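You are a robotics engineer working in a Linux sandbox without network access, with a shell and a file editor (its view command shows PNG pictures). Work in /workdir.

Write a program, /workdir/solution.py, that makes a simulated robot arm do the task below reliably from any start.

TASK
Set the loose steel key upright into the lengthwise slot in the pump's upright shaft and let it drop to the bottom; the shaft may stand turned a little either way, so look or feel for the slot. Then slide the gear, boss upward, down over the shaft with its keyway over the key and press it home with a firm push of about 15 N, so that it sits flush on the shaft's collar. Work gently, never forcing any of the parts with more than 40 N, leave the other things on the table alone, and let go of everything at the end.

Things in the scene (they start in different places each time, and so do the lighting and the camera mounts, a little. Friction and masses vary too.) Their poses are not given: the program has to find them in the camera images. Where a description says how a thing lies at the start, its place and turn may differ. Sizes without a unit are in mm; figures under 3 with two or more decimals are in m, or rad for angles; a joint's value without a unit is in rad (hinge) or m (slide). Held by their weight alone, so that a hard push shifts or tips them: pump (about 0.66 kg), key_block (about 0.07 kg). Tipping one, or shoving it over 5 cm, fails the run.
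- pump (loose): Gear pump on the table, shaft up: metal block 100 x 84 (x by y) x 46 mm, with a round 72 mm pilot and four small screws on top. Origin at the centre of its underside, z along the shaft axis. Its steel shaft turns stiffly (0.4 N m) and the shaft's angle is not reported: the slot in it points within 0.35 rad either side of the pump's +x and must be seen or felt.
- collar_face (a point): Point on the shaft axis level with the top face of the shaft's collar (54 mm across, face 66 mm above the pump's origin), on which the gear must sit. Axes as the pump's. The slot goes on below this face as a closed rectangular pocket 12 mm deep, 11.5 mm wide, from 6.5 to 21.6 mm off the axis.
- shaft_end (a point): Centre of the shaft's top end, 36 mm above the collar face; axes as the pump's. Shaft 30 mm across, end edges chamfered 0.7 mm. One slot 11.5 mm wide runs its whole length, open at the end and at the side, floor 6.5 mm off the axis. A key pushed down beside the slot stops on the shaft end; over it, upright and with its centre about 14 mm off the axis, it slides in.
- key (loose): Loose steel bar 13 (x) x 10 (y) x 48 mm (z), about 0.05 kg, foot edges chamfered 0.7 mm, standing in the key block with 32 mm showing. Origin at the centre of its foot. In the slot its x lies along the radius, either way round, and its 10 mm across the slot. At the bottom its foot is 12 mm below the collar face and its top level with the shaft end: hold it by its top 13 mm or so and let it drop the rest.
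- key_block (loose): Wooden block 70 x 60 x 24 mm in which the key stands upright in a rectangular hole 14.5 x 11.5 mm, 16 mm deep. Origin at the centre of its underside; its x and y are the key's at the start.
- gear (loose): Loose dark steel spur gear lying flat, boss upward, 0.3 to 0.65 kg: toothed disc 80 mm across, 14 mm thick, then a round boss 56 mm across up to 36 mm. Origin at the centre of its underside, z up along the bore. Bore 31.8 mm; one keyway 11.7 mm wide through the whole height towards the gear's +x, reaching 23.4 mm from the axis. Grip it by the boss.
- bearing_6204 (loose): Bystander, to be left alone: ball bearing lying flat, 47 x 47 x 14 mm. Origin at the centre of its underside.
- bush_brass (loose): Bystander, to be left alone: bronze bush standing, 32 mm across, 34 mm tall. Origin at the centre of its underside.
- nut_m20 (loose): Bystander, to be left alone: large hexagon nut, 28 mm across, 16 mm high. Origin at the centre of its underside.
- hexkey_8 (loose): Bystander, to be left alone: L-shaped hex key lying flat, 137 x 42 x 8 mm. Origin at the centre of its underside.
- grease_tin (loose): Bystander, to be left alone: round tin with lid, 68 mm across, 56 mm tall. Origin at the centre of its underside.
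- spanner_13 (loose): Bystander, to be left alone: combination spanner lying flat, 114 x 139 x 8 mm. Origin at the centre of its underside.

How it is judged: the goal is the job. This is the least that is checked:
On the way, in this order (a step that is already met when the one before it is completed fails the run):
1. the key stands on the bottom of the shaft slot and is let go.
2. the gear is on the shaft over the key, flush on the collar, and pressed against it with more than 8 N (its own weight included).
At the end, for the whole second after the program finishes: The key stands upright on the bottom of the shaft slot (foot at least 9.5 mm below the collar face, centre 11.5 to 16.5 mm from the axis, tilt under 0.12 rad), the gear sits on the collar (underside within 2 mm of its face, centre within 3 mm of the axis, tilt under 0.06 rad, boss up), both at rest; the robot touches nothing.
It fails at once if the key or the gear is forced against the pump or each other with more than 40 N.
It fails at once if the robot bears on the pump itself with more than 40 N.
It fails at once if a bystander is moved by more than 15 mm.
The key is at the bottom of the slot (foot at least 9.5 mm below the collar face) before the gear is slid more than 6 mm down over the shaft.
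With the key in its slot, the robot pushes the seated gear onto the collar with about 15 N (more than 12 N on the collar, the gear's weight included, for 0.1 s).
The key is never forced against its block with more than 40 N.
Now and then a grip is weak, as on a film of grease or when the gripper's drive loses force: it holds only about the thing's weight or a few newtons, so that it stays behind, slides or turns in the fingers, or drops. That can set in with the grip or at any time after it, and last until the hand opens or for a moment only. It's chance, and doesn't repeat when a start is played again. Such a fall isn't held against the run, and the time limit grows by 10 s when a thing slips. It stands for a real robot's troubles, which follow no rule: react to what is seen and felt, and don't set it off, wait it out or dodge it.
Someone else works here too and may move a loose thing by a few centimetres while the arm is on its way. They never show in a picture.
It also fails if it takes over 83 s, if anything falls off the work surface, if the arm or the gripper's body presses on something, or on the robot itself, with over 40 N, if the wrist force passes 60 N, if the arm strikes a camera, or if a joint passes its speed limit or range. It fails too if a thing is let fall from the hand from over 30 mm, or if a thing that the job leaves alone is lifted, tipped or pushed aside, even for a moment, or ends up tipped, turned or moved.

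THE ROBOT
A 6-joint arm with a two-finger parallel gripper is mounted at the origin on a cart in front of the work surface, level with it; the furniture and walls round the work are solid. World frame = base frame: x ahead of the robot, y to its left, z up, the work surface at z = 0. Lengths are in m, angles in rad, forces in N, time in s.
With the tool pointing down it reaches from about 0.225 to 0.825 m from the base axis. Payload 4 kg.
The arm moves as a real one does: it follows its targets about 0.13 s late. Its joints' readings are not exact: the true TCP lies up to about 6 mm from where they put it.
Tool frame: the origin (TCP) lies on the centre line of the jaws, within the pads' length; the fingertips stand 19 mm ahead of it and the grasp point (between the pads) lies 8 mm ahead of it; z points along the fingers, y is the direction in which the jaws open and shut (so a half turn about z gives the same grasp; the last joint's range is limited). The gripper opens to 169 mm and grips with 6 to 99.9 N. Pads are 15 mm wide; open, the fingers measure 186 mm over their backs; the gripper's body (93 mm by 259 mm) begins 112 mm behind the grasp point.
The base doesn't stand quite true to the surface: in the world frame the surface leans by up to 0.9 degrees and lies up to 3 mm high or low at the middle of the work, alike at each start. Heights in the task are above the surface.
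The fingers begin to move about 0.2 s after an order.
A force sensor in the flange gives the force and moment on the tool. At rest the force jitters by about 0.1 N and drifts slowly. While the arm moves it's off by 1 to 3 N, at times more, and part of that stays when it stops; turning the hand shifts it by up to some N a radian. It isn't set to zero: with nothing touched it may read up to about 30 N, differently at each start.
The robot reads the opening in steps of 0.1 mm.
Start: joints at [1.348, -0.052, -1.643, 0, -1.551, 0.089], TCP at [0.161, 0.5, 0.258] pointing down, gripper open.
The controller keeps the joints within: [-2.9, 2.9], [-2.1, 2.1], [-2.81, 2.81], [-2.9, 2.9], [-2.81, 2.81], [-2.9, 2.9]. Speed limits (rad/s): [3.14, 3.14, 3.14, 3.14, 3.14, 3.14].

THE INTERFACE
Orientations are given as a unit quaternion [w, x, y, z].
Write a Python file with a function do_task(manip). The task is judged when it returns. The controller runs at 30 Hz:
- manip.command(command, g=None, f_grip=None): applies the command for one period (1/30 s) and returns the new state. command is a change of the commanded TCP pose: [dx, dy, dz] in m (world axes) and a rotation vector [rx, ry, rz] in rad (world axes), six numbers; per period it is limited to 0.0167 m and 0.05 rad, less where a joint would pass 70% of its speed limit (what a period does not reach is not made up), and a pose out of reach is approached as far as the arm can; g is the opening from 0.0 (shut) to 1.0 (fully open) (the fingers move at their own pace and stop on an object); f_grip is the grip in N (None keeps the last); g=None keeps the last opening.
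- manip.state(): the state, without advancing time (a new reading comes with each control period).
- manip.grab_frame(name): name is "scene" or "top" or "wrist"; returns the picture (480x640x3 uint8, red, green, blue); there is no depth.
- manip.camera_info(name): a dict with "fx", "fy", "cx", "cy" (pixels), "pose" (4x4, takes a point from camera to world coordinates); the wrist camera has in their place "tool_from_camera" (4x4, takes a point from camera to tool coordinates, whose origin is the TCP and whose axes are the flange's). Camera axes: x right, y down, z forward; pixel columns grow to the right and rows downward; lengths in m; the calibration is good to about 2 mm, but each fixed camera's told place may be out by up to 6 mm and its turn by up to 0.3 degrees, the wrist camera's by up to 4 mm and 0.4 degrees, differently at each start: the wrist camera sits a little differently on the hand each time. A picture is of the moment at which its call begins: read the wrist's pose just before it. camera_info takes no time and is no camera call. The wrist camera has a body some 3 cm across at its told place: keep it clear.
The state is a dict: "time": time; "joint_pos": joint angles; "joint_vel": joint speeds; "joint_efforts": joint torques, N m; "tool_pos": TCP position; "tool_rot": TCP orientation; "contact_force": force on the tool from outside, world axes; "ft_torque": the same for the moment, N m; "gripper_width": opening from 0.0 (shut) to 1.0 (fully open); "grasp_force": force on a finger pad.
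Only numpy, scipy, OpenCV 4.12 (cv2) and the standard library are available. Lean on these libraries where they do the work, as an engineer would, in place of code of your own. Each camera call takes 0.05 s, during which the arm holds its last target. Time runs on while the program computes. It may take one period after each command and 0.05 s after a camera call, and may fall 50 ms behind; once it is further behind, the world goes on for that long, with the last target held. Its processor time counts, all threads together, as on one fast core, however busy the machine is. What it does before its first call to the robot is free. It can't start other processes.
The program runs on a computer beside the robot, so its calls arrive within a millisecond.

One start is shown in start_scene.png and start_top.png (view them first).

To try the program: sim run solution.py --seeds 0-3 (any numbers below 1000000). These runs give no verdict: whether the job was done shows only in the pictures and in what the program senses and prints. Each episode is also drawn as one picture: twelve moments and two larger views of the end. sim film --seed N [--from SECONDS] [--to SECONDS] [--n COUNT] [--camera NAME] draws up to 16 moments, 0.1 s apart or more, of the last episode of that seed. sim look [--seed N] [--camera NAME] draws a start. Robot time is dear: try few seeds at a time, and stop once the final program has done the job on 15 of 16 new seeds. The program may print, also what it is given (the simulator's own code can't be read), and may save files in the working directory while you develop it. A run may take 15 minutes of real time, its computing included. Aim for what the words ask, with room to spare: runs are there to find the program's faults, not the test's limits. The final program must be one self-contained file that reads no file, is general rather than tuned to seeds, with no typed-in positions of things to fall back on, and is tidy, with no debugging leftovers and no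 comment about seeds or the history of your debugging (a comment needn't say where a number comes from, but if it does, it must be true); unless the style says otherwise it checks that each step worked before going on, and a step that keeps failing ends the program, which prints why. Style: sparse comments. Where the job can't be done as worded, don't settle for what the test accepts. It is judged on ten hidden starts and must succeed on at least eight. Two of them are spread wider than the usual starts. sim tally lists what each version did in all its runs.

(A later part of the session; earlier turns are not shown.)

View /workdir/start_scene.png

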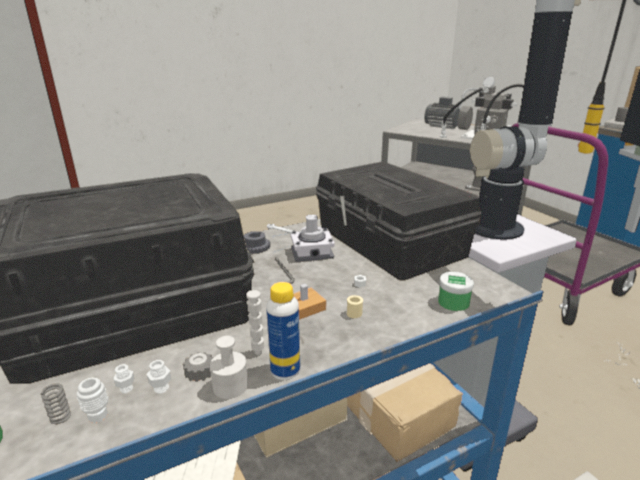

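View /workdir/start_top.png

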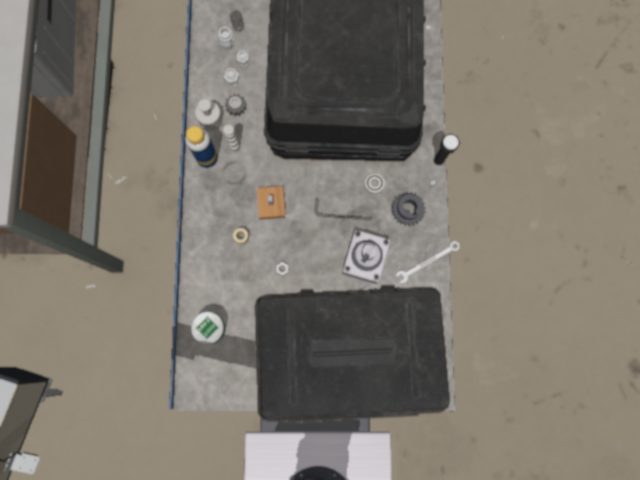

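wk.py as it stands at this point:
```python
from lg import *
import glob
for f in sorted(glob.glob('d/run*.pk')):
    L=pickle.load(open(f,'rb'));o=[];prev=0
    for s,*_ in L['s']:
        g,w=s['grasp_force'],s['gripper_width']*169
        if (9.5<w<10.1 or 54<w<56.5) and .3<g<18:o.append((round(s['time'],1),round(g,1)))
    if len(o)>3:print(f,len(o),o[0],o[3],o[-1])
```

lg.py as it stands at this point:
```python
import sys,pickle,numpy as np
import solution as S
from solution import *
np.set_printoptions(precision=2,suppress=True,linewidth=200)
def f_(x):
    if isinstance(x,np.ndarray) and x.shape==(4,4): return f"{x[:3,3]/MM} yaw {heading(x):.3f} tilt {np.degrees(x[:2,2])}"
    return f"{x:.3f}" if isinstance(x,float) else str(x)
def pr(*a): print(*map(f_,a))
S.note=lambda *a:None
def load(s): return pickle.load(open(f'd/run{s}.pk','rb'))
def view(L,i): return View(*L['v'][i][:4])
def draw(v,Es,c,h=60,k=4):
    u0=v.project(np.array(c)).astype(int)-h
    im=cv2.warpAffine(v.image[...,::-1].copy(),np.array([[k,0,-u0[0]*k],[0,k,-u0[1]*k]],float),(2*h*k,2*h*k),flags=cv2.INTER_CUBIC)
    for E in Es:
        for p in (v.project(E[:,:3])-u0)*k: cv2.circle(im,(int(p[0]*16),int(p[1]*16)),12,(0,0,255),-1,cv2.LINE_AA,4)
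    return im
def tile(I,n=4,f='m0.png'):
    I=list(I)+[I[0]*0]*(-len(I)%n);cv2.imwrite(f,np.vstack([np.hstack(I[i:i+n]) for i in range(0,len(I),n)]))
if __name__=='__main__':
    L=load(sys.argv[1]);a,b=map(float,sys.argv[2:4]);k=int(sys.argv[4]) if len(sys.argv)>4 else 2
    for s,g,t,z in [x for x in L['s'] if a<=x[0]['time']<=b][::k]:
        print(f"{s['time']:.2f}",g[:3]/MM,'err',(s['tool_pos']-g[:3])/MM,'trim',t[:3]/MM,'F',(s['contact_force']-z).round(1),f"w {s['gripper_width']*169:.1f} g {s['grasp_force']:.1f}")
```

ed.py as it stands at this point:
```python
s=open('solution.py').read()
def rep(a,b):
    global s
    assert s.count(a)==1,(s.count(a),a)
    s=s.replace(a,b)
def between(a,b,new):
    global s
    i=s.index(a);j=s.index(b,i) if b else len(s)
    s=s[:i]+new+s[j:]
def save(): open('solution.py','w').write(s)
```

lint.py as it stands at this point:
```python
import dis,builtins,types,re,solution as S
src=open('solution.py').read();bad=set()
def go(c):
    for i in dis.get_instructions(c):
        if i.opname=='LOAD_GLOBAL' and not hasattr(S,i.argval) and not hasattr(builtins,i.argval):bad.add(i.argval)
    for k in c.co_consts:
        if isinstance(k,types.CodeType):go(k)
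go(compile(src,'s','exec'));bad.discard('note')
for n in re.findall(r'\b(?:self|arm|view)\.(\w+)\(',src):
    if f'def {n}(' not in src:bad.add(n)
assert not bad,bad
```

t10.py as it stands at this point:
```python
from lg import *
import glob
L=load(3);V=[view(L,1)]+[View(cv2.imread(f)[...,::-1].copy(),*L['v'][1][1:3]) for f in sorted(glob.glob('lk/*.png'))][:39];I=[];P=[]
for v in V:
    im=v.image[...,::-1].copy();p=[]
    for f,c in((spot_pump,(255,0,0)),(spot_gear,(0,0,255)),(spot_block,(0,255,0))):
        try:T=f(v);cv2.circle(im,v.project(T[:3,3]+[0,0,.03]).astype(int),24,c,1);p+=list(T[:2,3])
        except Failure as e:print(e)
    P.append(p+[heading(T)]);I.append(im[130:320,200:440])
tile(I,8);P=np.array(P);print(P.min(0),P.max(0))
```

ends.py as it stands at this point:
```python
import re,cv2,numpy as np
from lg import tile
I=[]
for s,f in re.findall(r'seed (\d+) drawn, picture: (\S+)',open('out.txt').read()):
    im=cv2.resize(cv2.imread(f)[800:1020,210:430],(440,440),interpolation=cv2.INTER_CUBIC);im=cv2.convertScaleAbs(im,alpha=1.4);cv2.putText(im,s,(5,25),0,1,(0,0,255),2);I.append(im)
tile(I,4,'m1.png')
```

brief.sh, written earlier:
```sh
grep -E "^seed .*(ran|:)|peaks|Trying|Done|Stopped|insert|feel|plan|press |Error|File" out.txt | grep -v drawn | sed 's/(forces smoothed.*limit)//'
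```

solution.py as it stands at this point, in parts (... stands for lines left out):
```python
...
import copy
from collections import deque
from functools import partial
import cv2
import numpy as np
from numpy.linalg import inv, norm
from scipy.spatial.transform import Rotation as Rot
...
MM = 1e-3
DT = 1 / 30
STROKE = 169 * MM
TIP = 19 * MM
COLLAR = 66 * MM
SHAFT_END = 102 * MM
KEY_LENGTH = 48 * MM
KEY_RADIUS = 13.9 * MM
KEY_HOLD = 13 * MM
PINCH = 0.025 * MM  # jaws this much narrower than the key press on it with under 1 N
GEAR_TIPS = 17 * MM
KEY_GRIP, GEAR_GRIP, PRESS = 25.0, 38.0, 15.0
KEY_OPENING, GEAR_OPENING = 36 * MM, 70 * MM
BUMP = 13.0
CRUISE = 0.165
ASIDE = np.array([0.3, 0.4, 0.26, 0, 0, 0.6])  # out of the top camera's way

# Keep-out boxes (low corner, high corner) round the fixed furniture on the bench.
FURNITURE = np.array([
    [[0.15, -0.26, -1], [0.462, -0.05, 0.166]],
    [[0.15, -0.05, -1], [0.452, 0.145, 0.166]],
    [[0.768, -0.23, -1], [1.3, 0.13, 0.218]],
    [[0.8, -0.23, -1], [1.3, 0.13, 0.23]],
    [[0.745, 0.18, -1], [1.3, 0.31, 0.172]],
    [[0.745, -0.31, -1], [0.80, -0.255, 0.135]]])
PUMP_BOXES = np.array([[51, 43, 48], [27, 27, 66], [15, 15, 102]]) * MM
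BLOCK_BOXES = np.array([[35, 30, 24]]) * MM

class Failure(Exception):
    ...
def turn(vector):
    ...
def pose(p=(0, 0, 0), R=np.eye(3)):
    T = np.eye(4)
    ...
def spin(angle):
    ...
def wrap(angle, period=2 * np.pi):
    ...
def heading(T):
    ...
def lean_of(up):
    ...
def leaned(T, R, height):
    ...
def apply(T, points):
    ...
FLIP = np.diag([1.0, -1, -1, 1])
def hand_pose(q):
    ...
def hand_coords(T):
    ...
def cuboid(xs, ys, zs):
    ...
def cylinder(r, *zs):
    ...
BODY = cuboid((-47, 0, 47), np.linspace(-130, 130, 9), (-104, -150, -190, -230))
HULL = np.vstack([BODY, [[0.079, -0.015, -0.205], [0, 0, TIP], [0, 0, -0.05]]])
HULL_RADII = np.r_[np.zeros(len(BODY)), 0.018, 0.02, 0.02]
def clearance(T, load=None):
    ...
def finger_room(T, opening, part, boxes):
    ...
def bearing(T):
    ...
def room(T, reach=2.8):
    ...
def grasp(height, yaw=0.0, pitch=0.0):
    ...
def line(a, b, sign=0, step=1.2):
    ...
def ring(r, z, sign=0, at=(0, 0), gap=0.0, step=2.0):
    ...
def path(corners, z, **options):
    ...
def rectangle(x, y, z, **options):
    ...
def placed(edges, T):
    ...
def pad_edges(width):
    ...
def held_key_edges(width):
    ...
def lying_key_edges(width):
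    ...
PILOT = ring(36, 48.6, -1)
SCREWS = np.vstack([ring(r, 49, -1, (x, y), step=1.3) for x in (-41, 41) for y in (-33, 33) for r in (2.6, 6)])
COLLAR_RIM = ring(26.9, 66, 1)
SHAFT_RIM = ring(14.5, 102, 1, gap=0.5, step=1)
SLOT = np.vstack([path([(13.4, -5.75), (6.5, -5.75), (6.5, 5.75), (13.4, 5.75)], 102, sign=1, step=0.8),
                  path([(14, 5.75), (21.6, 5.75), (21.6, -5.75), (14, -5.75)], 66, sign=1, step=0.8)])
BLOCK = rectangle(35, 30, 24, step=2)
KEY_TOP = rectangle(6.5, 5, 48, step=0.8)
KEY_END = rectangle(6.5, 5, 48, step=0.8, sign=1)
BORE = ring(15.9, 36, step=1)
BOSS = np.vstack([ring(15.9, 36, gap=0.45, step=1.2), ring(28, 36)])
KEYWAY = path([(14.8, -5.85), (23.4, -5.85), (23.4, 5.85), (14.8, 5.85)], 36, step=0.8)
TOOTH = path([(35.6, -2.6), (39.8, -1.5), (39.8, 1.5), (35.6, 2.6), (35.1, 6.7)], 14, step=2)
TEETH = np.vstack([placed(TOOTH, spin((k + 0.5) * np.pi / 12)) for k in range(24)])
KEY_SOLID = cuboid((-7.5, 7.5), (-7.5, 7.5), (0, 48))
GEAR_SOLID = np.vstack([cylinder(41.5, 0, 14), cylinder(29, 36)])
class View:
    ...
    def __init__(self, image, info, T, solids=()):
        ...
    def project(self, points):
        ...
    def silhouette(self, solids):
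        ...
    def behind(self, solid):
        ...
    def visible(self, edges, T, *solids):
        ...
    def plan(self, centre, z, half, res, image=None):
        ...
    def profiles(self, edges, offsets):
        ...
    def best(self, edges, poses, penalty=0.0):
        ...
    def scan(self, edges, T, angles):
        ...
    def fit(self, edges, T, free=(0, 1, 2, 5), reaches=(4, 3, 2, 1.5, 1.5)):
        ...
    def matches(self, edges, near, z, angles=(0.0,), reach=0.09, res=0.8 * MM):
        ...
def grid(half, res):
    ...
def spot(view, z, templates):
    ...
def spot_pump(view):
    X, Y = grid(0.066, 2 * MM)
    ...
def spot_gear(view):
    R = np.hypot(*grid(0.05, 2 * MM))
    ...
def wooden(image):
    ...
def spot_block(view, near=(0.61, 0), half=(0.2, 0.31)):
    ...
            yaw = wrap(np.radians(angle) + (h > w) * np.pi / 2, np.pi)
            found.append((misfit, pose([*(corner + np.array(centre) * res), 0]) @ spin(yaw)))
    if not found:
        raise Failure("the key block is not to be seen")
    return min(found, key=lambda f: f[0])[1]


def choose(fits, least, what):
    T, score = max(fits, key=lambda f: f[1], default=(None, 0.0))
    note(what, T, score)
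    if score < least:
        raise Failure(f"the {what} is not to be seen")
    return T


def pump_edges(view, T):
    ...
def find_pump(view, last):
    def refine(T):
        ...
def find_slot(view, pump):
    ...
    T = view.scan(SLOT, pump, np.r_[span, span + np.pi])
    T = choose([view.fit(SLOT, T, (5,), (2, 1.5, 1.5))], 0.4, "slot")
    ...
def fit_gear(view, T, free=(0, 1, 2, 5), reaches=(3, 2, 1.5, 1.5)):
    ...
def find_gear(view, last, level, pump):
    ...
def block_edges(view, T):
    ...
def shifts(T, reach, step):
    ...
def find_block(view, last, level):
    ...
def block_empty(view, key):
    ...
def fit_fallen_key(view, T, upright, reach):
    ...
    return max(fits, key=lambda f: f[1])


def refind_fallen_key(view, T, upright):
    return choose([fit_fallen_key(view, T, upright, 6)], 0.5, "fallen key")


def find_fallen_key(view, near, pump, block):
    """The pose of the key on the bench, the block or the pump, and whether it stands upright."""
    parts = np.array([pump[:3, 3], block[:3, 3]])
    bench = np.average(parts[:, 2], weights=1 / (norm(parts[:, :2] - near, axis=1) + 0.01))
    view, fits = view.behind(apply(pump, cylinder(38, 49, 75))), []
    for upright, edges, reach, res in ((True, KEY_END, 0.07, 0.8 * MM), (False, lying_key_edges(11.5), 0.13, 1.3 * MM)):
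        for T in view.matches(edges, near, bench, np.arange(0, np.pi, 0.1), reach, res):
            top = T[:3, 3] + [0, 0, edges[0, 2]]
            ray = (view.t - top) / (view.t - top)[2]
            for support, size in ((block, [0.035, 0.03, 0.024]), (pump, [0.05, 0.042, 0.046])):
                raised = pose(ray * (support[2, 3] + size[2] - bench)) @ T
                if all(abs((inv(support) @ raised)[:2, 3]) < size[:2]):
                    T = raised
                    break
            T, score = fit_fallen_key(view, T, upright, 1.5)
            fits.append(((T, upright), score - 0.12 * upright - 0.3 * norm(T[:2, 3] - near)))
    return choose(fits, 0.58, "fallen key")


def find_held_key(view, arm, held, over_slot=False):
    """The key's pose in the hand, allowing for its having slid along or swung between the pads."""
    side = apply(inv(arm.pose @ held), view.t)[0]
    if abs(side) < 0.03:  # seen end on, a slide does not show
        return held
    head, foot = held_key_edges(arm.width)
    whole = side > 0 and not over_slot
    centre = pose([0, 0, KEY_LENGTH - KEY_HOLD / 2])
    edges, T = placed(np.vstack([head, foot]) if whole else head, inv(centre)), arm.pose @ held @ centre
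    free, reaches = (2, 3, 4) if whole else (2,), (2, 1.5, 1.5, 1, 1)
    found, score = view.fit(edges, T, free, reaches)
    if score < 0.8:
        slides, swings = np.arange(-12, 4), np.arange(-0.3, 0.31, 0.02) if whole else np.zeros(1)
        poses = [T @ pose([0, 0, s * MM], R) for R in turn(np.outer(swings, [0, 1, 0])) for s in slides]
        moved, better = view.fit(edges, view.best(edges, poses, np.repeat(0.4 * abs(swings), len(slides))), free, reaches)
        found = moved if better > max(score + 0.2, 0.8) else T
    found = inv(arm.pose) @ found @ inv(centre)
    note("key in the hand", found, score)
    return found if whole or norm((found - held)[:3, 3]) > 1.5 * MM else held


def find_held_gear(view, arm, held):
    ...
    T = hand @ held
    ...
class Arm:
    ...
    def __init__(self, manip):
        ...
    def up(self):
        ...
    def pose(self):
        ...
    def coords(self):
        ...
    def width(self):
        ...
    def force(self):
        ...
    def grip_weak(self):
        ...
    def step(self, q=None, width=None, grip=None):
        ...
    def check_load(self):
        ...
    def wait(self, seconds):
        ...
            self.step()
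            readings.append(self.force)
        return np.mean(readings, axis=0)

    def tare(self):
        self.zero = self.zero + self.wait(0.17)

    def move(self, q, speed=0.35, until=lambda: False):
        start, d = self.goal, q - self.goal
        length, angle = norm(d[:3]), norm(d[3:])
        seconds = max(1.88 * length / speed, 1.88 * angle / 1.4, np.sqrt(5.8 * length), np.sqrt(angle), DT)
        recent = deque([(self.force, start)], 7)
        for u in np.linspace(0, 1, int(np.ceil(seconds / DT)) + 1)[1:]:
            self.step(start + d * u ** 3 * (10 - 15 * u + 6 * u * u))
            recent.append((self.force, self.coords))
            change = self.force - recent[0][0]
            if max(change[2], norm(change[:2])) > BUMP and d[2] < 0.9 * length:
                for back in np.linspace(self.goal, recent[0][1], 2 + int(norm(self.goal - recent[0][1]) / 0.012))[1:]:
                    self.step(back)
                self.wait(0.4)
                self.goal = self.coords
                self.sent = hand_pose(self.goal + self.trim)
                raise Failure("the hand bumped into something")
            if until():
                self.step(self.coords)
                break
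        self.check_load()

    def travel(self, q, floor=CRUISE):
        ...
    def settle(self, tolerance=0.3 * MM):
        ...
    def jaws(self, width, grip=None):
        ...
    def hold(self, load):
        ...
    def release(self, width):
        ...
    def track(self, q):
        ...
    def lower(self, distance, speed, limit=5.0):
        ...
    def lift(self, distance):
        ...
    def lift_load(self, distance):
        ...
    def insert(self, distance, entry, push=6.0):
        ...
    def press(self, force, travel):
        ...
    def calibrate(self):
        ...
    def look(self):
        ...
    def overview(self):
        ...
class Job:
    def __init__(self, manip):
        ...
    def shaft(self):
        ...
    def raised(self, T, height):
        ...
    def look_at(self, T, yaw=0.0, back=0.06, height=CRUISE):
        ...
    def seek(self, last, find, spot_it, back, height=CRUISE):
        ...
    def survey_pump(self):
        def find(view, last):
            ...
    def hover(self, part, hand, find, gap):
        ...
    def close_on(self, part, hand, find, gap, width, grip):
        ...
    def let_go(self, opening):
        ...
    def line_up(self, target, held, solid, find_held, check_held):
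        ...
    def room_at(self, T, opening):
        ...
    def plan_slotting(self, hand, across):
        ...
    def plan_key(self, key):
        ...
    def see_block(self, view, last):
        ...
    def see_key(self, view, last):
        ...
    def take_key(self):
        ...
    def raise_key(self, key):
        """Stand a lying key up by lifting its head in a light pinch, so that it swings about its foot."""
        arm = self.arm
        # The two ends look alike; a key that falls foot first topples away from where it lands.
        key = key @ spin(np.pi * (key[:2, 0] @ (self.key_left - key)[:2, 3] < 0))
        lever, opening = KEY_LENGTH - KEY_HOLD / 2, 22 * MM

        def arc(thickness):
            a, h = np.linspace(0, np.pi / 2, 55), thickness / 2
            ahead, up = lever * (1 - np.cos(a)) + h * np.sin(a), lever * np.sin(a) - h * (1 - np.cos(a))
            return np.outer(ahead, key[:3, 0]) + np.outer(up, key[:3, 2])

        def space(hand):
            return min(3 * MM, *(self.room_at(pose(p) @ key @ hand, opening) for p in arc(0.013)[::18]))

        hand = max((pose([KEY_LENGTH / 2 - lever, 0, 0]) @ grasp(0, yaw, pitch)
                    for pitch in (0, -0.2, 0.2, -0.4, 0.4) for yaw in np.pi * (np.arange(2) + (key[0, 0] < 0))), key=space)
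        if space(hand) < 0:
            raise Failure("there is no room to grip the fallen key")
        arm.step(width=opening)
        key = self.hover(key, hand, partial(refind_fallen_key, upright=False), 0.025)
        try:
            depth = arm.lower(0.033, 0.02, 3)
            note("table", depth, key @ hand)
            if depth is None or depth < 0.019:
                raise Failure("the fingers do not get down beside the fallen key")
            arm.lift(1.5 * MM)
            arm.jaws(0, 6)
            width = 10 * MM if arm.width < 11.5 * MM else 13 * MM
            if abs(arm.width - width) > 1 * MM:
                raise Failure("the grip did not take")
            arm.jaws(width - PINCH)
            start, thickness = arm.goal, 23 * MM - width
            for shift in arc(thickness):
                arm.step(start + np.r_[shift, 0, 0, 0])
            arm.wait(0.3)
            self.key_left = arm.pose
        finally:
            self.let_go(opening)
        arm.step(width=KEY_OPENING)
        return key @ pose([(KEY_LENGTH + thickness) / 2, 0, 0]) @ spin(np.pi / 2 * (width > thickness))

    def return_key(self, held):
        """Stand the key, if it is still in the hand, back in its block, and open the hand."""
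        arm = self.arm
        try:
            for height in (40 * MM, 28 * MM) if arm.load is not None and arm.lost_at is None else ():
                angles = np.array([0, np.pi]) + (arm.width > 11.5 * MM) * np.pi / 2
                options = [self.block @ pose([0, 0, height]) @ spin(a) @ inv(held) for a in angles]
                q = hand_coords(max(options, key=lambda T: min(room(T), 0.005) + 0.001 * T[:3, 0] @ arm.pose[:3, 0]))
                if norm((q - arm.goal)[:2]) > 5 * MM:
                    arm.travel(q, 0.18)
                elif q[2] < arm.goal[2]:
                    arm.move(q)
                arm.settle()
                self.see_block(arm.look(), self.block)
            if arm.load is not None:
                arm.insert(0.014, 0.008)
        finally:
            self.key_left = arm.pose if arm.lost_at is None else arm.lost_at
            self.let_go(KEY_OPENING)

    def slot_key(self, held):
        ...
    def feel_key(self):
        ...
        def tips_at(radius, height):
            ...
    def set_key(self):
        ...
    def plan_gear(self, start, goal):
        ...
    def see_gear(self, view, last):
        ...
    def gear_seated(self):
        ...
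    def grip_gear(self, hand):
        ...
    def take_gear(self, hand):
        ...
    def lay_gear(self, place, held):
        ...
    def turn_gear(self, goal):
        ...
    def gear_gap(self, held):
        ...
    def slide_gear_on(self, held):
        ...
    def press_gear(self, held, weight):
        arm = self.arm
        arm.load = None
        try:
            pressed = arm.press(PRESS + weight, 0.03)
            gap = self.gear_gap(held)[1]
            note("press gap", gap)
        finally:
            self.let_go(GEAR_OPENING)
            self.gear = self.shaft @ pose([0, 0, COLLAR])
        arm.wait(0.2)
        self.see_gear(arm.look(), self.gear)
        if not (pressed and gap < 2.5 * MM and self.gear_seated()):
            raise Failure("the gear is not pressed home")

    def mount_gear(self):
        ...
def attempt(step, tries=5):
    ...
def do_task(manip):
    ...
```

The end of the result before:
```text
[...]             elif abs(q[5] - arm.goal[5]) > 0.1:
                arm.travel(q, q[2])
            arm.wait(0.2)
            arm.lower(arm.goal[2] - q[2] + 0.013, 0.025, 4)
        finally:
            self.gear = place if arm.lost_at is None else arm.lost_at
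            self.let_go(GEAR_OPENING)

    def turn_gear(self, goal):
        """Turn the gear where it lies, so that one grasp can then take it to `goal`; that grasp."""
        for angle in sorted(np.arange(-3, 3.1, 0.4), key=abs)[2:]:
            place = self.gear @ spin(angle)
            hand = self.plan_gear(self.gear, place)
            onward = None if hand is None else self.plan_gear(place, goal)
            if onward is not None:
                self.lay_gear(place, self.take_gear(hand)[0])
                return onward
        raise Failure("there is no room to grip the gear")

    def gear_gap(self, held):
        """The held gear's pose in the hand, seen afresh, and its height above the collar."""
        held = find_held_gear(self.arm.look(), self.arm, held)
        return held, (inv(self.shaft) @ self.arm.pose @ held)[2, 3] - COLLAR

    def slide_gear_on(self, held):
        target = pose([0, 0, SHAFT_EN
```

```bash
cd /workdir; sed -n '/^seed 11:/,/^seed 17:/p' out.txt | grep -E "key gripped|key in|Trying|gear in|press|seat" | cut -c1-110; python3 wk.py; python3 lg.py 11 10.3 12.5 6; python3 lg.py 11 73.5 76 8
```

```text
     11.0 v5 key gripped [ 0.64  0.   56.12] yaw 0.000 tilt [-0.  0.]
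     11.3 v6 key in the hand [ 0.64 -0.   56.12] yaw 0.000 tilt [-0.  0.] 1.0000
    Trying again: the grip on the key is weak.
     19.7 v10 key gripped [ 0.41  0.   54.78] yaw -0.000 tilt [-0.  0.]
     19.9 v11 key in the hand [ 0.41  0.   53.81] yaw 0.000 tilt [-0.  0.] 1.0000
    Trying again: the grip on the key is weak.
     27.6 v15 key gripped [-0.58 -0.   55.21] yaw 0.000 tilt [ 0. -0.]
     28.3 v16 key in the hand [-0.58  0.   57.08] yaw 0.000 tilt [ 0. -0.] 1.0000
    Trying again: the grip on the key is weak.
     36.4 v20 key gripped [-0.5   0.   53.94] yaw 0.000 tilt [-0. -0.]
     37.2 v21 key in the hand [-1.4  -0.14 53.56] yaw -0.000 tilt [1.25 0.19] 0.9545
     41.0 v22 key in the hand [-1.72 -0.01 54.5 ] yaw -0.000 tilt [1.65 0.  ] 0.8636
     42.0 v23 key in the hand [-1.72 -0.01 54.5 ] yaw -0.000 tilt [1.65 0.  ] 0.6818
     56.7 v28 gear in the hand [ 0.12 -0.12 36.22] yaw 0.100 tilt [-0.11  0.02] 0.8692
     57.4 v29 gear in the hand [ 0.07 -0.1  36.38] yaw 0.099 tilt [-0.11  0.02] 0.8638
     60.4 v29 seat [  47.61 -107.19    1.49] yaw -1.940 tilt [-0.  0.]
     63.4 v31 gear in the hand [ 0.24 -0.06 35.7 ] yaw -0.499 tilt [-0.12 -0.  ] 0.8289
     64.1 v32 gear in the hand [ 0.23 -0.07 35.74] yaw -0.497 tilt [-0.12 -0.  ] 0.8456
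     67.7 v33 gear in the hand [ 0.31 -0.12 35.69] yaw -0.495 tilt [-0.12 -0.  ] 0.8538
     68.8 v34 gear in the hand [ 0.38 -0.1  35.49] yaw -0.496 tilt [-0.12 -0.  ] 0.8365
     74.3 v35 gear in the hand [ 0.36 -0.14 35.52] yaw -0.497 tilt [-0.12 -0.  ] 0.7977
     75.7 v35 press 0.0074 [-5.45 -0.86 21.38]
     75.9 v36 gear in the hand [ 1.09 -0.49 35.24] yaw -0.495 tilt [-1.28  0.89] 0.6719
     75.9 v36 press gap 0.0019
     77.2 v37 seat [ 0.48  0.08 64.98] yaw -0.078 tilt [-0.61  1.38]
    Done: the key is in its slot and the gear is pressed home.
d/run15.pk 12 (10.2, 11.8) (10.2, 10.1) (10.6, 10.1)
d/run19.pk 24 (10.3, 6.0) (10.4, 1.7) (17.1, 6.5)
d/run5.pk 12 (8.7, 8.0) (8.8, 4.0) (9.1, 4.0)
d/run6.pk 194 (8.3, 16.3) (8.4, 15.5) (15.0, 15.4)
d/run7.pk 12 (7.9, 8.0) (8.0, 3.9) (8.3, 3.8)
d/runly.pk 131 (8.3, 6.0) (8.4, 6.0) (12.6, 0.5)
d/runly2.pk 41 (8.0, 14.3) (8.1, 7.6) (9.3, 7.6)
10.32 [ 629.87 -180.64   62.74] err [-0.97 -0.14  7.75] trim [2.71 3.07 2.49] F [-5.4  2.3  3.8] w 36.1 g 0.0
10.52 [ 629.83 -180.62   59.4 ] err [-1.12 -0.12  3.89] trim [2.71 3.07 2.49] F [-5.3  3.   2.9] w 36.1 g 0.0
10.72 [ 629.83 -180.62   59.4 ] err [-1.23 -0.1   2.4 ] trim [2.71 3.07 2.49] F [-5.   2.   2.2] w 36.1 g 0.0
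10.92 [ 629.83 -180.62   59.4 ] err [-1.28 -0.11  2.16] trim [2.71 3.07 2.49] F [-3.8  1.1  1. ] w 12.6 g 24.9
11.17 [ 628.56 -180.73   61.54] err [0. 0. 0.] trim [2.71 3.07 2.49] F [-4.6  1.2  1.2] w 12.8 g 13.4
11.42 [ 628.56 -180.73   61.54] err [-0.42  0.1   0.12] trim [2.71 3.07 2.49] F [1.9 0.3 0.3] w 12.8 g 13.1
11.62 [ 628.56 -180.73   61.54] err [-0.49  0.12  0.13] trim [2.71 3.07 2.49] F [2.4 0.5 0.3] w 21.3 g 0.0
11.82 [ 628.56 -180.73   61.54] err [-0.49  0.12  0.14] trim [2.71 3.07 2.49] F [2.4 0.4 0.2] w 35.8 g 0.0
12.02 [ 628.59 -180.74   63.85] err [-0.54  0.15 -2.16] trim [2.71 3.07 2.49] F [ 3.1  0.3 -0. ] w 36.1 g 0.0
12.22 [ 628.89 -180.89   88.84] err [ -1.33   1.18 -19.06] trim [2.71 3.07 2.49] F [ 3.1  2.2 -4.3] w 36.1 g 0.0
12.42 [ 629.04 -180.96  101.53] err [-0.21  1.42 -7.79] trim [2.71 3.07 2.49] F [ 2.7  2.3 -1.6] w 36.1 g 0.0
73.51 [586.42   5.27 122.2 ] err [ 0.09 -0.9   2.57] trim [-2.05  1.21 -0.64] F [-0.5 -0.2  0.6] w 55.2 g 38.0
73.78 [586.15   5.52 115.53] err [-0.07 -0.57  2.55] trim [-2.08  1.5  -0.64] F [-1.2 -0.1  0.6] w 55.2 g 38.0
74.04 [585.99   5.65 108.87] err [-0.14 -0.85  2.55] trim [-2.04  1.82 -0.64] F [-1.3 -0.2  0.4] w 55.2 g 38.0
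74.31 [585.9    5.72 103.76] err [-0.15  0.6   1.03] trim [-1.95  1.87 -0.64] F [-1.7 -1.4  0.3] w 55.2 g 38.0
74.62 [585.87   5.73 101.6 ] err [-0.01  0.83  0.7 ] trim [-1.94  1.8  -0.64] F [-1.9 -0.9  0.3] w 55.2 g 38.0
74.89 [585.84   5.75  99.2 ] err [0.07 0.75 1.58] trim [-1.94  1.8  -0.64] F [-3.8 -0.9  6.4] w 55.2 g 38.0
75.16 [585.82   5.76  97.16] err [1.03 0.63 3.39] trim [-1.94  1.8  -0.64] F [-5.1 -0.3 16.7] w 55.2 g 38.0
75.42 [585.81   5.76  96.46] err [1.5  0.55 4.01] trim [-1.94  1.8  -0.64] F [-5.7 -0.8 19.9] w 55.2 g 38.0
75.69 [585.81   5.76  96.29] err [1.64 0.54 4.16] trim [-1.94  1.8  -0.64] F [-5.5 -0.8 21.2] w 55.2 g 38.0
```

```bash
cd /workdir; cat > e12.py <<'E'
from ed import *
rep("[[0.768, -0.23, -1]","[[0.761, -0.23, -1]")
rep("gap < 2.5 * MM and","gap < 3 * MM and")
rep('''        hand = max((pose([KEY_LENGTH / 2 - lever, 0, 0]) @ grasp(0, yaw, pitch)
                    for pitch in (0, -0.2, 0.2, -0.4, 0.4) for yaw in np.pi * (np.arange(2) + (key[0, 0] < 0))), key=space)
''','''        head, yaws = pose([KEY_LENGTH / 2 - lever, 0, 0]), (0, np.pi) if key[0, 0] > 0 else (np.pi, 0)
        hand = max((head @ grasp(0, yaw, pitch) for pitch in (0, -0.2, 0.2, -0.4, 0.4) for yaw in yaws), key=space)
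''')
rep('''        moved, better = view.fit(edges, view.best(edges, poses, np.repeat(0.4 * abs(swings), len(slides))), free, reaches)
''','''        guess = view.best(edges, poses, np.repeat(0.4 * abs(swings), len(slides)))
        moved, better = view.fit(edges, guess, free, reaches)
''')
rep('''            for height in (40 * MM, 28 * MM) if arm.load is not None and arm.lost_at is None else ():
''','''            if arm.load is None or arm.lost_at is not None:
                return
            for height in (40 * MM, 28 * MM):
''')
rep('''            if arm.load is not None:
                arm.insert(0.014, 0.008)
''','''            arm.insert(0.014, 0.008)
''')
rep('''until=lambda: False):
''','''until=lambda: False):
        """Go smoothly to q, unless `until` comes true first; backs off from a bump."""
''')
rep('''def choose(fits, least, what):
''','''def choose(fits, least, what):
    """The best of some (result, score) pairs, provided that it scores at least `least`."""
''')
rep('''def find_fallen_key(view, near, pump, block):''','''def find_fallen_key(view, near, pump, block):''')
import ed
ed.s=ed.s.replace("over_slot","foot_hidden")
save()
E
python3 e12.py; cp solution.py noted.py; sed -i '/^ *note(/d' solution.py; python3 lint.py; grep -n "note\b" solution.py; awk 'length>120{print FILENAME": "FNR}' solution.py
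python3 - <<'E'
import re
s=open('/workdir/solution.py').read()
for n in set(re.findall(r'def (\w+)',s))|set(re.findall(r'^([A-Z_]+)\b',s,re.M)):
    if len(re.findall(r'\b'+n+r'\b',s))<2:print('unused',n)
E
python3 t10.py; sim run solution.py --seeds 200-207 > out.txt; sh brief.sh; python3 ends.py; cp out.txt outF1.txt
```

View /workdir/m1.png

```text
unused do_task
[ 0.51 -0.11  0.47 -0.24  0.47 -0.25 -0.98] [0.68 0.09 0.68 0.25 0.7  0.27 1.02]
seed 200: ran (40.21 s, 0.21 s of it while the program computed)
  peaks : {'wrist_N': 16.53, 'joint_speed': 0.4}
    Done: the key is in its slot and the gear is pressed home.
seed 201: ran (38.53 s, 0.23 s of it while the program computed)
  peaks : {'wrist_N': 15.8, 'joint_speed': 0.41}
    Done: the key is in its slot and the gear is pressed home.
seed 202: ran (39.26 s, 0.19 s of it while the program computed)
  peaks : {'wrist_N': 15.89, 'joint_speed': 0.54}
    Done: the key is in its slot and the gear is pressed home.
seed 203: ran (36.49 s, 0.06 s of it while the program computed)
  peaks : {'wrist_N': 15.72, 'joint_speed': 0.35}; upsets: ['pump was moved 23 mm at 3.8 s']
    Done: the key is in its slot and the gear is pressed home.
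seed 204: ran (37.27 s, 0.23 s of it while the program computed)
  peaks : {'wrist_N': 15.3, 'joint_speed': 0.44}
    Done: the key is in its slot and the gear is pressed home.
seed 205: ran (44.98 s, 0.28 s of it while the program computed)
  peaks : {'wrist_N': 15.9, 'joint_speed': 0.41}; upsets: ['pump was moved 21 mm at 2.9 s']
    Done: the key is in its slot and the gear is pressed home.
seed 206: ran (39.19 s, 0.06 s of it while the program computed)
  peaks : {'wrist_N': 15.82, 'joint_speed': 0.57}; upsets: ['pump was moved 22 mm at 3.8 s']
    Done: the key is in its slot and the gear is pressed home.
seed 207: ran (39.73 s, 0.16 s of it while the program computed)
  peaks : {'wrist_N': 15.75, 'joint_speed': 0.42}; upsets: ['pump was moved 16 mm at 2.5 s']
    Done: the key is in its slot and the gear is pressed home.
```

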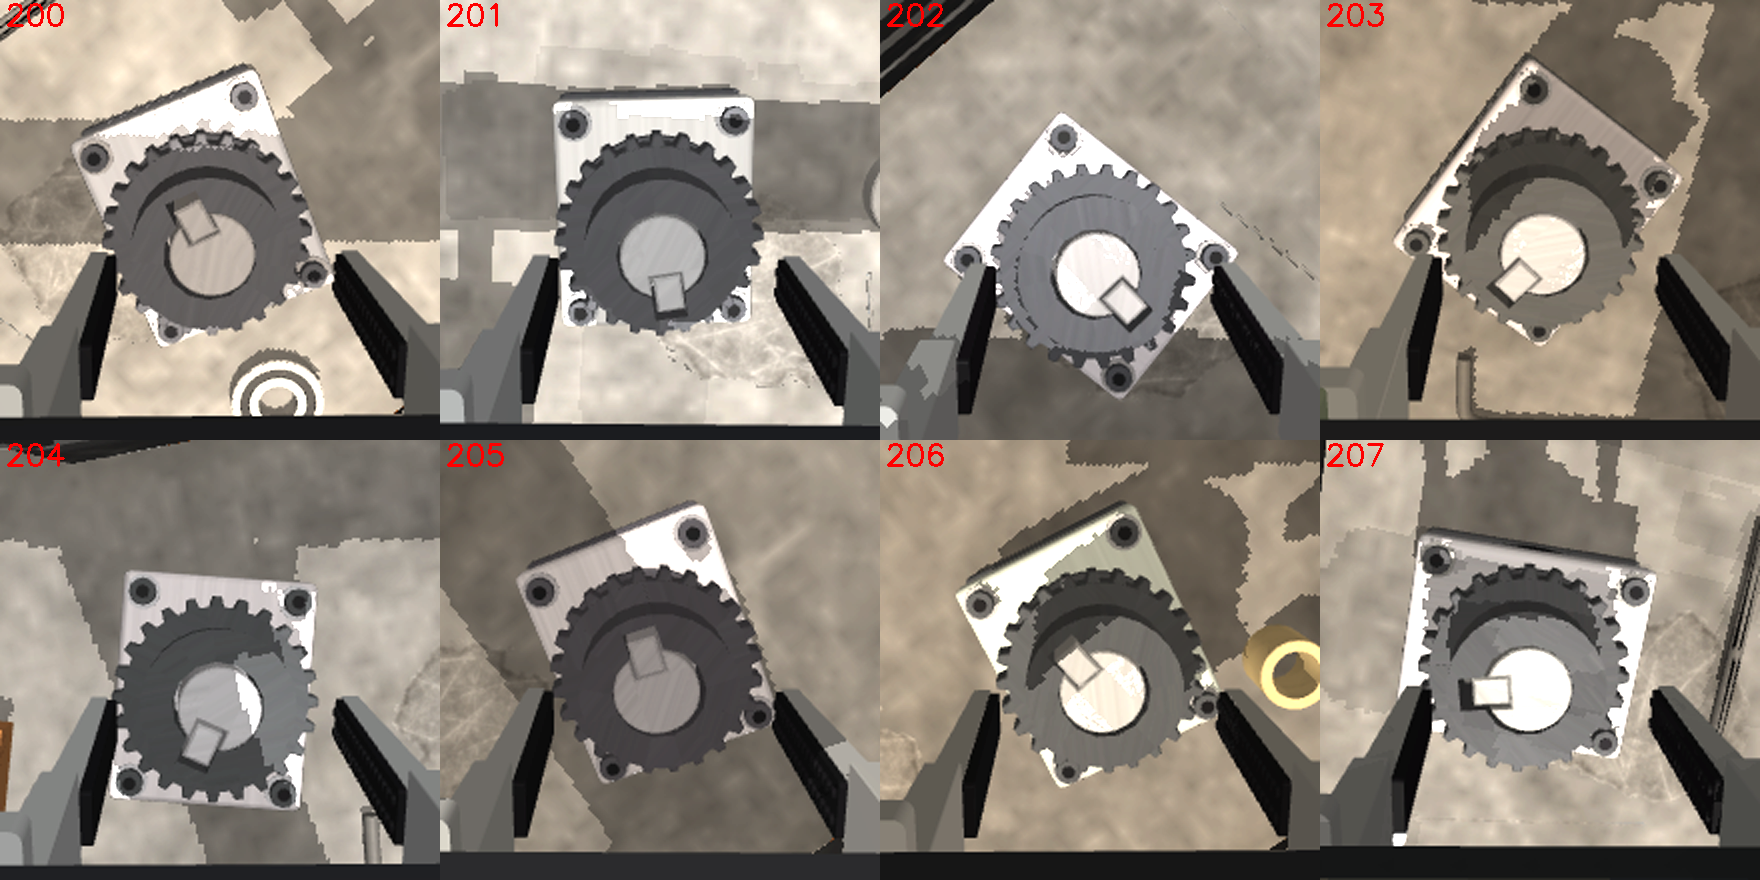

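```bash
cd /workdir; sim run solution.py --seeds 208-215 > out.txt; sh brief.sh; python3 ends.py; cp out.txt outF2.txt; sim tally | tail -5
```

View /workdir/m1.png

```text
seed 208: ran (53.27 s, 0.47 s of it while the program computed)
  peaks : {'wrist_N': 16.68, 'joint_speed': 0.52}
    Trying again: the pump is not to be seen.
    Done: the key is in its slot and the gear is pressed home.
seed 209: ran (38.34 s, 0.07 s of it while the program computed)
  peaks : {'wrist_N': 16.66, 'joint_speed': 0.57}
    Done: the key is in its slot and the gear is pressed home.
seed 210: ran (39.8 s, 0.13 s of it while the program computed)
  peaks : {'wrist_N': 15.6, 'joint_speed': 0.43}; upsets: ['pump was moved 23 mm at 3.8 s']
    Done: the key is in its slot and the gear is pressed home.
seed 211: ran (38.26 s, 0.06 s of it while the program computed)
  peaks : {'wrist_N': 15.39, 'joint_speed': 0.59}; upsets: ['pump was moved 22 mm at 2.4 s']
    Done: the key is in its slot and the gear is pressed home.
seed 212: ran (40.52 s, 0.05 s of it while the program computed)
  peaks : {'wrist_N': 14.9, 'joint_speed': 0.48}
    Done: the key is in its slot and the gear is pressed home.
seed 213: ran (37.25 s, 0.08 s of it while the program computed)
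  peaks : {'wrist_N': 16.47, 'joint_speed': 0.3}
    Done: the key is in its slot and the gear is pressed home.
seed 214: ran (38.83 s, 0.16 s of it while the program computed)
  peaks : {'wrist_N': 17.19, 'joint_speed': 0.41}; upsets: ['pump was moved 24 mm at 2.7 s']
    Done: the key is in its slot and the gear is pressed home.
seed 215: ran (38.46 s, 0.06 s of it while the program computed)
  peaks : {'wrist_N': 15.98, 'joint_speed': 0.49}; upsets: ['pump was moved 25 mm at 2.5 s']
    Done: the key is in its slot and the gear is pressed home.
version 16, dev.py: 2 runs, on seeds 15,17; peak wrist force 12 N, highest fall 110 mm, largest shift of a thing to be left alone 2 mm
version 17, dev.py: 3 runs, on seeds 15,17-18; peak wrist force 41 N, highest fall 87 mm, largest shift of a thing to be left alone 2 mm
version 18, dev.py: 3 runs, on seeds 15,17-18; peak wrist force 16 N, highest fall 97 mm, largest shift of a thing to be left alone 2 mm
version 19, dev.py: 2 runs, on seeds 11,17; peak wrist force 17 N, highest fall 5 mm, largest shift of a thing to be left alone 2 mm
version 20, solution.py as it stands: 16 runs, on seeds 200-215; peak wrist force 17 N, highest fall 9 mm, largest shift of a thing to be left alone 2 mm
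```

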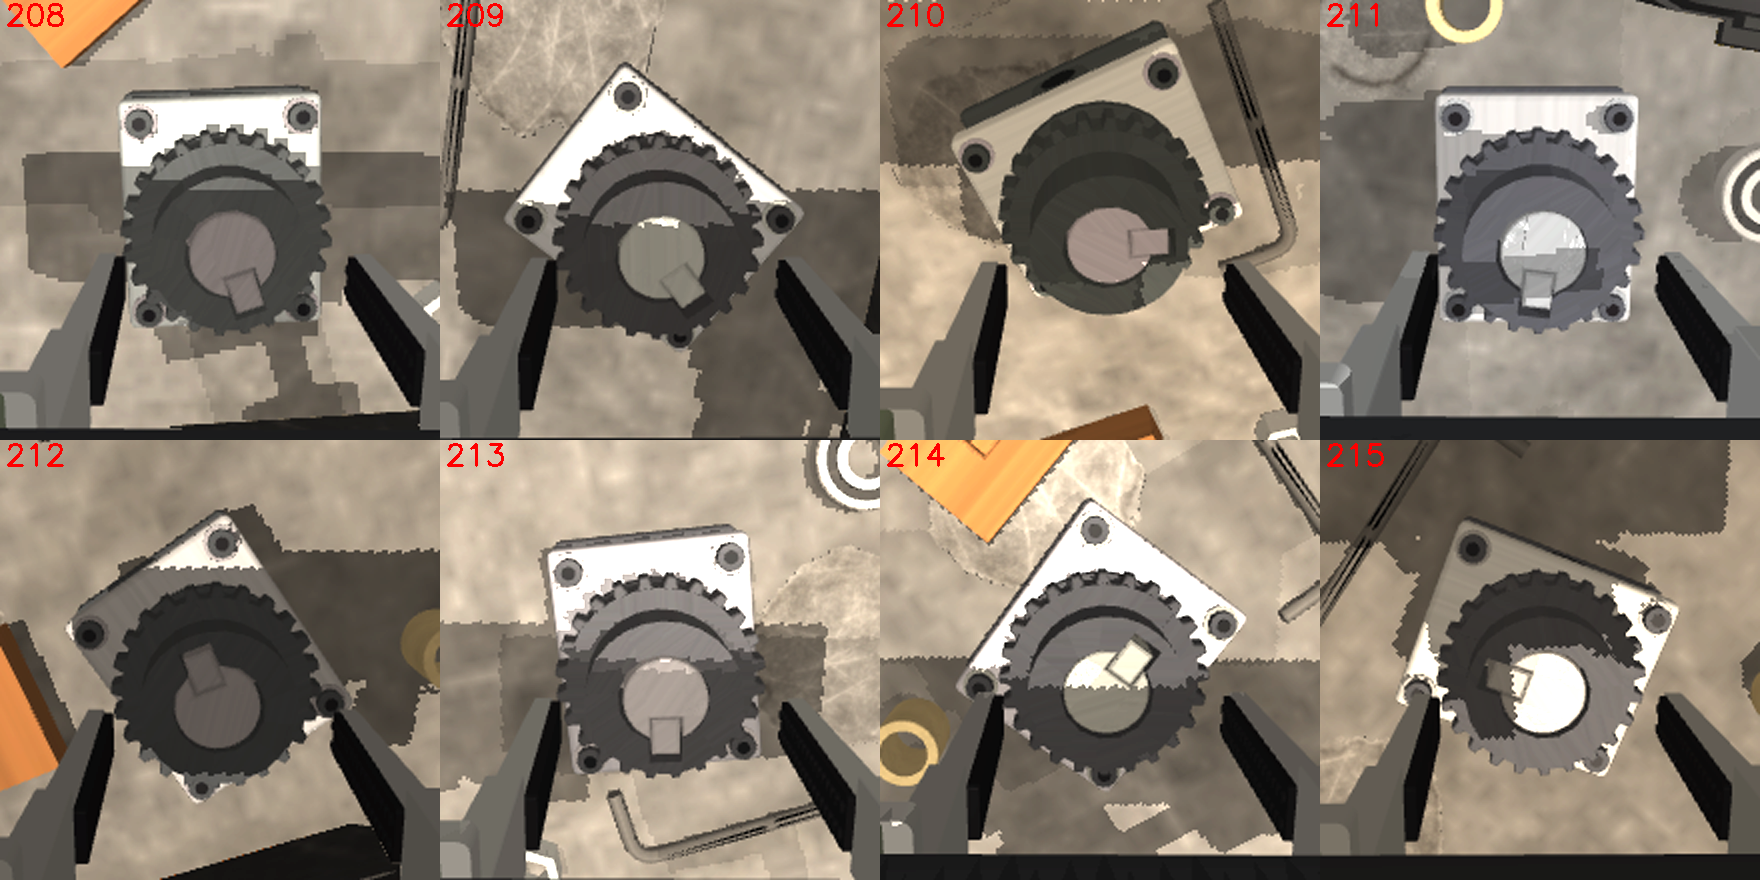

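```bash
cd /workdir; sim tally | cut -c1-190; f=$(sim film --seed 208 --from 22 --to 48 --n 16 --camera wrist | grep -o '/workdir\S*png'); cp $f m0.png; grep -n "print(\|open(\|^import\|^from" solution.py; wc -l solution.py
```

View /workdir/m0.png

```text
versions 1-8: 28 runs
version 9, dev.py: 6 runs, on seeds 16-21; peak wrist force 16 N, highest fall 10 mm, largest shift of a thing to be left alone 2 mm
version 10, dev.py: 1 runs, on seeds 5; peak wrist force 16 N, highest fall 5 mm, largest shift of a thing to be left alone 2 mm
version 11, dev.py: 1 runs, on seeds 10; peak wrist force 16 N, highest fall 61 mm, largest shift of a thing to be left alone 2 mm
version 12, dev.py: 1 runs, on seeds 11; peak wrist force 17 N, highest fall 1 mm, largest shift of a thing to be left alone 1 mm
version 13, dev.py: 1 runs, on seeds 4; peak wrist force 16 N, highest fall 25 mm, largest shift of a thing to be left alone 2 mm
version 14, dev.py: 2 runs, on seeds 20-21; peak wrist force 3 N, highest fall 102 mm, largest shift of a thing to be left alone 1 mm
version 15, dev.py: 2 runs, on seeds 20-21; peak wrist force 60 N, highest fall 88 mm, largest shift of a thing to be left alone 1 mm
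version 16, dev.py: 2 runs, on seeds 15,17; peak wrist force 12 N, highest fall 110 mm, largest shift of a thing to be left alone 2 mm
version 17, dev.py: 3 runs, on seeds 15,17-18; peak wrist force 41 N, highest fall 87 mm, largest shift of a thing to be left alone 2 mm
version 18, dev.py: 3 runs, on seeds 15,17-18; peak wrist force 16 N, highest fall 97 mm, largest shift of a thing to be left alone 2 mm
version 19, dev.py: 2 runs, on seeds 11,17; peak wrist force 17 N, highest fall 5 mm, largest shift of a thing to be left alone 2 mm
version 20, solution.py as it stands: 16 runs, on seeds 200-215; peak wrist force 17 N, highest fall 9 mm, largest shift of a thing to be left alone 2 mm
2:import copy
3:from collections import deque
4:from functools import partial
6:import cv2
7:import numpy as np
8:from numpy.linalg import inv, norm
9:from scipy.spatial.transform import Rotation as Rot
1182:            print(f"Trying again: {failure}.")
1190:        print("Done: the key is in its slot and the gear is pressed home.")
1192:        print(f"Stopped: {failure}.")
1192 solution.py
```

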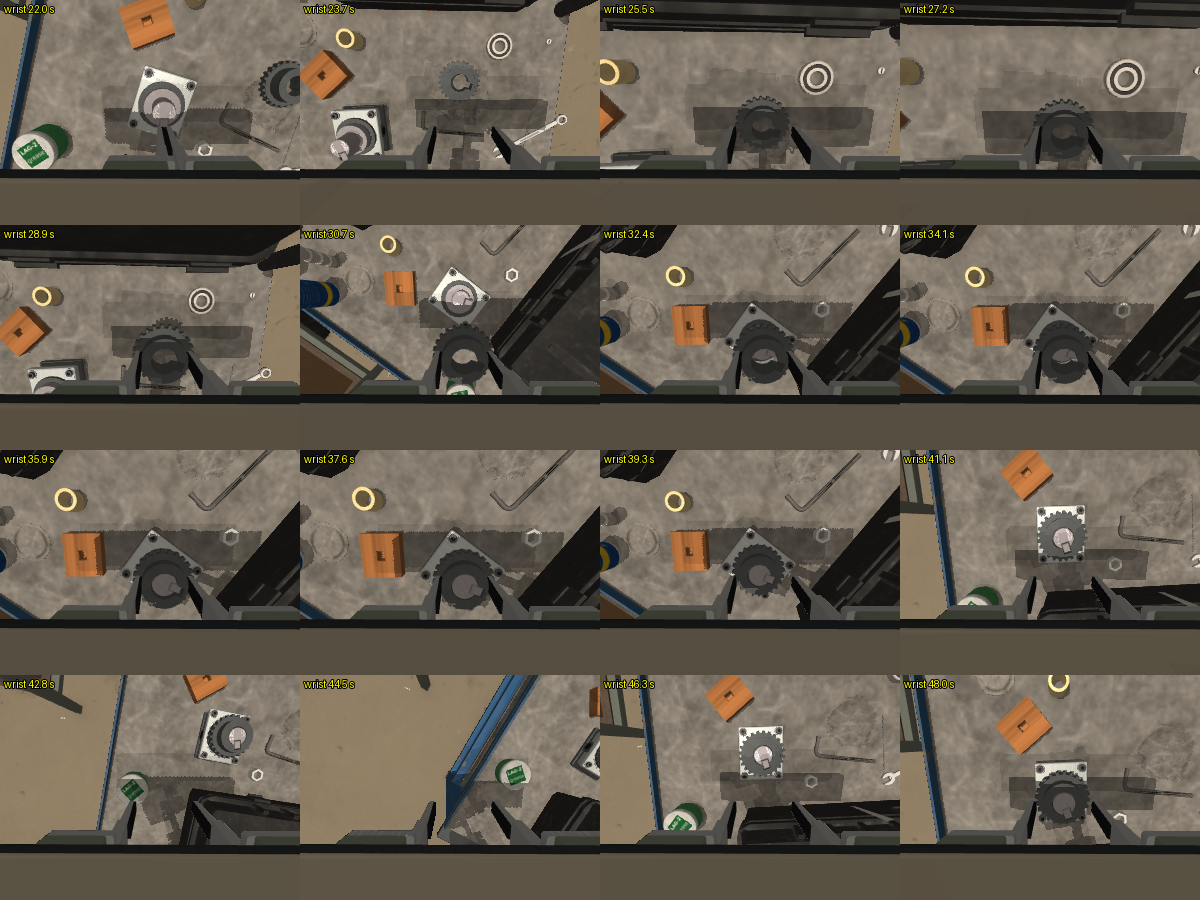

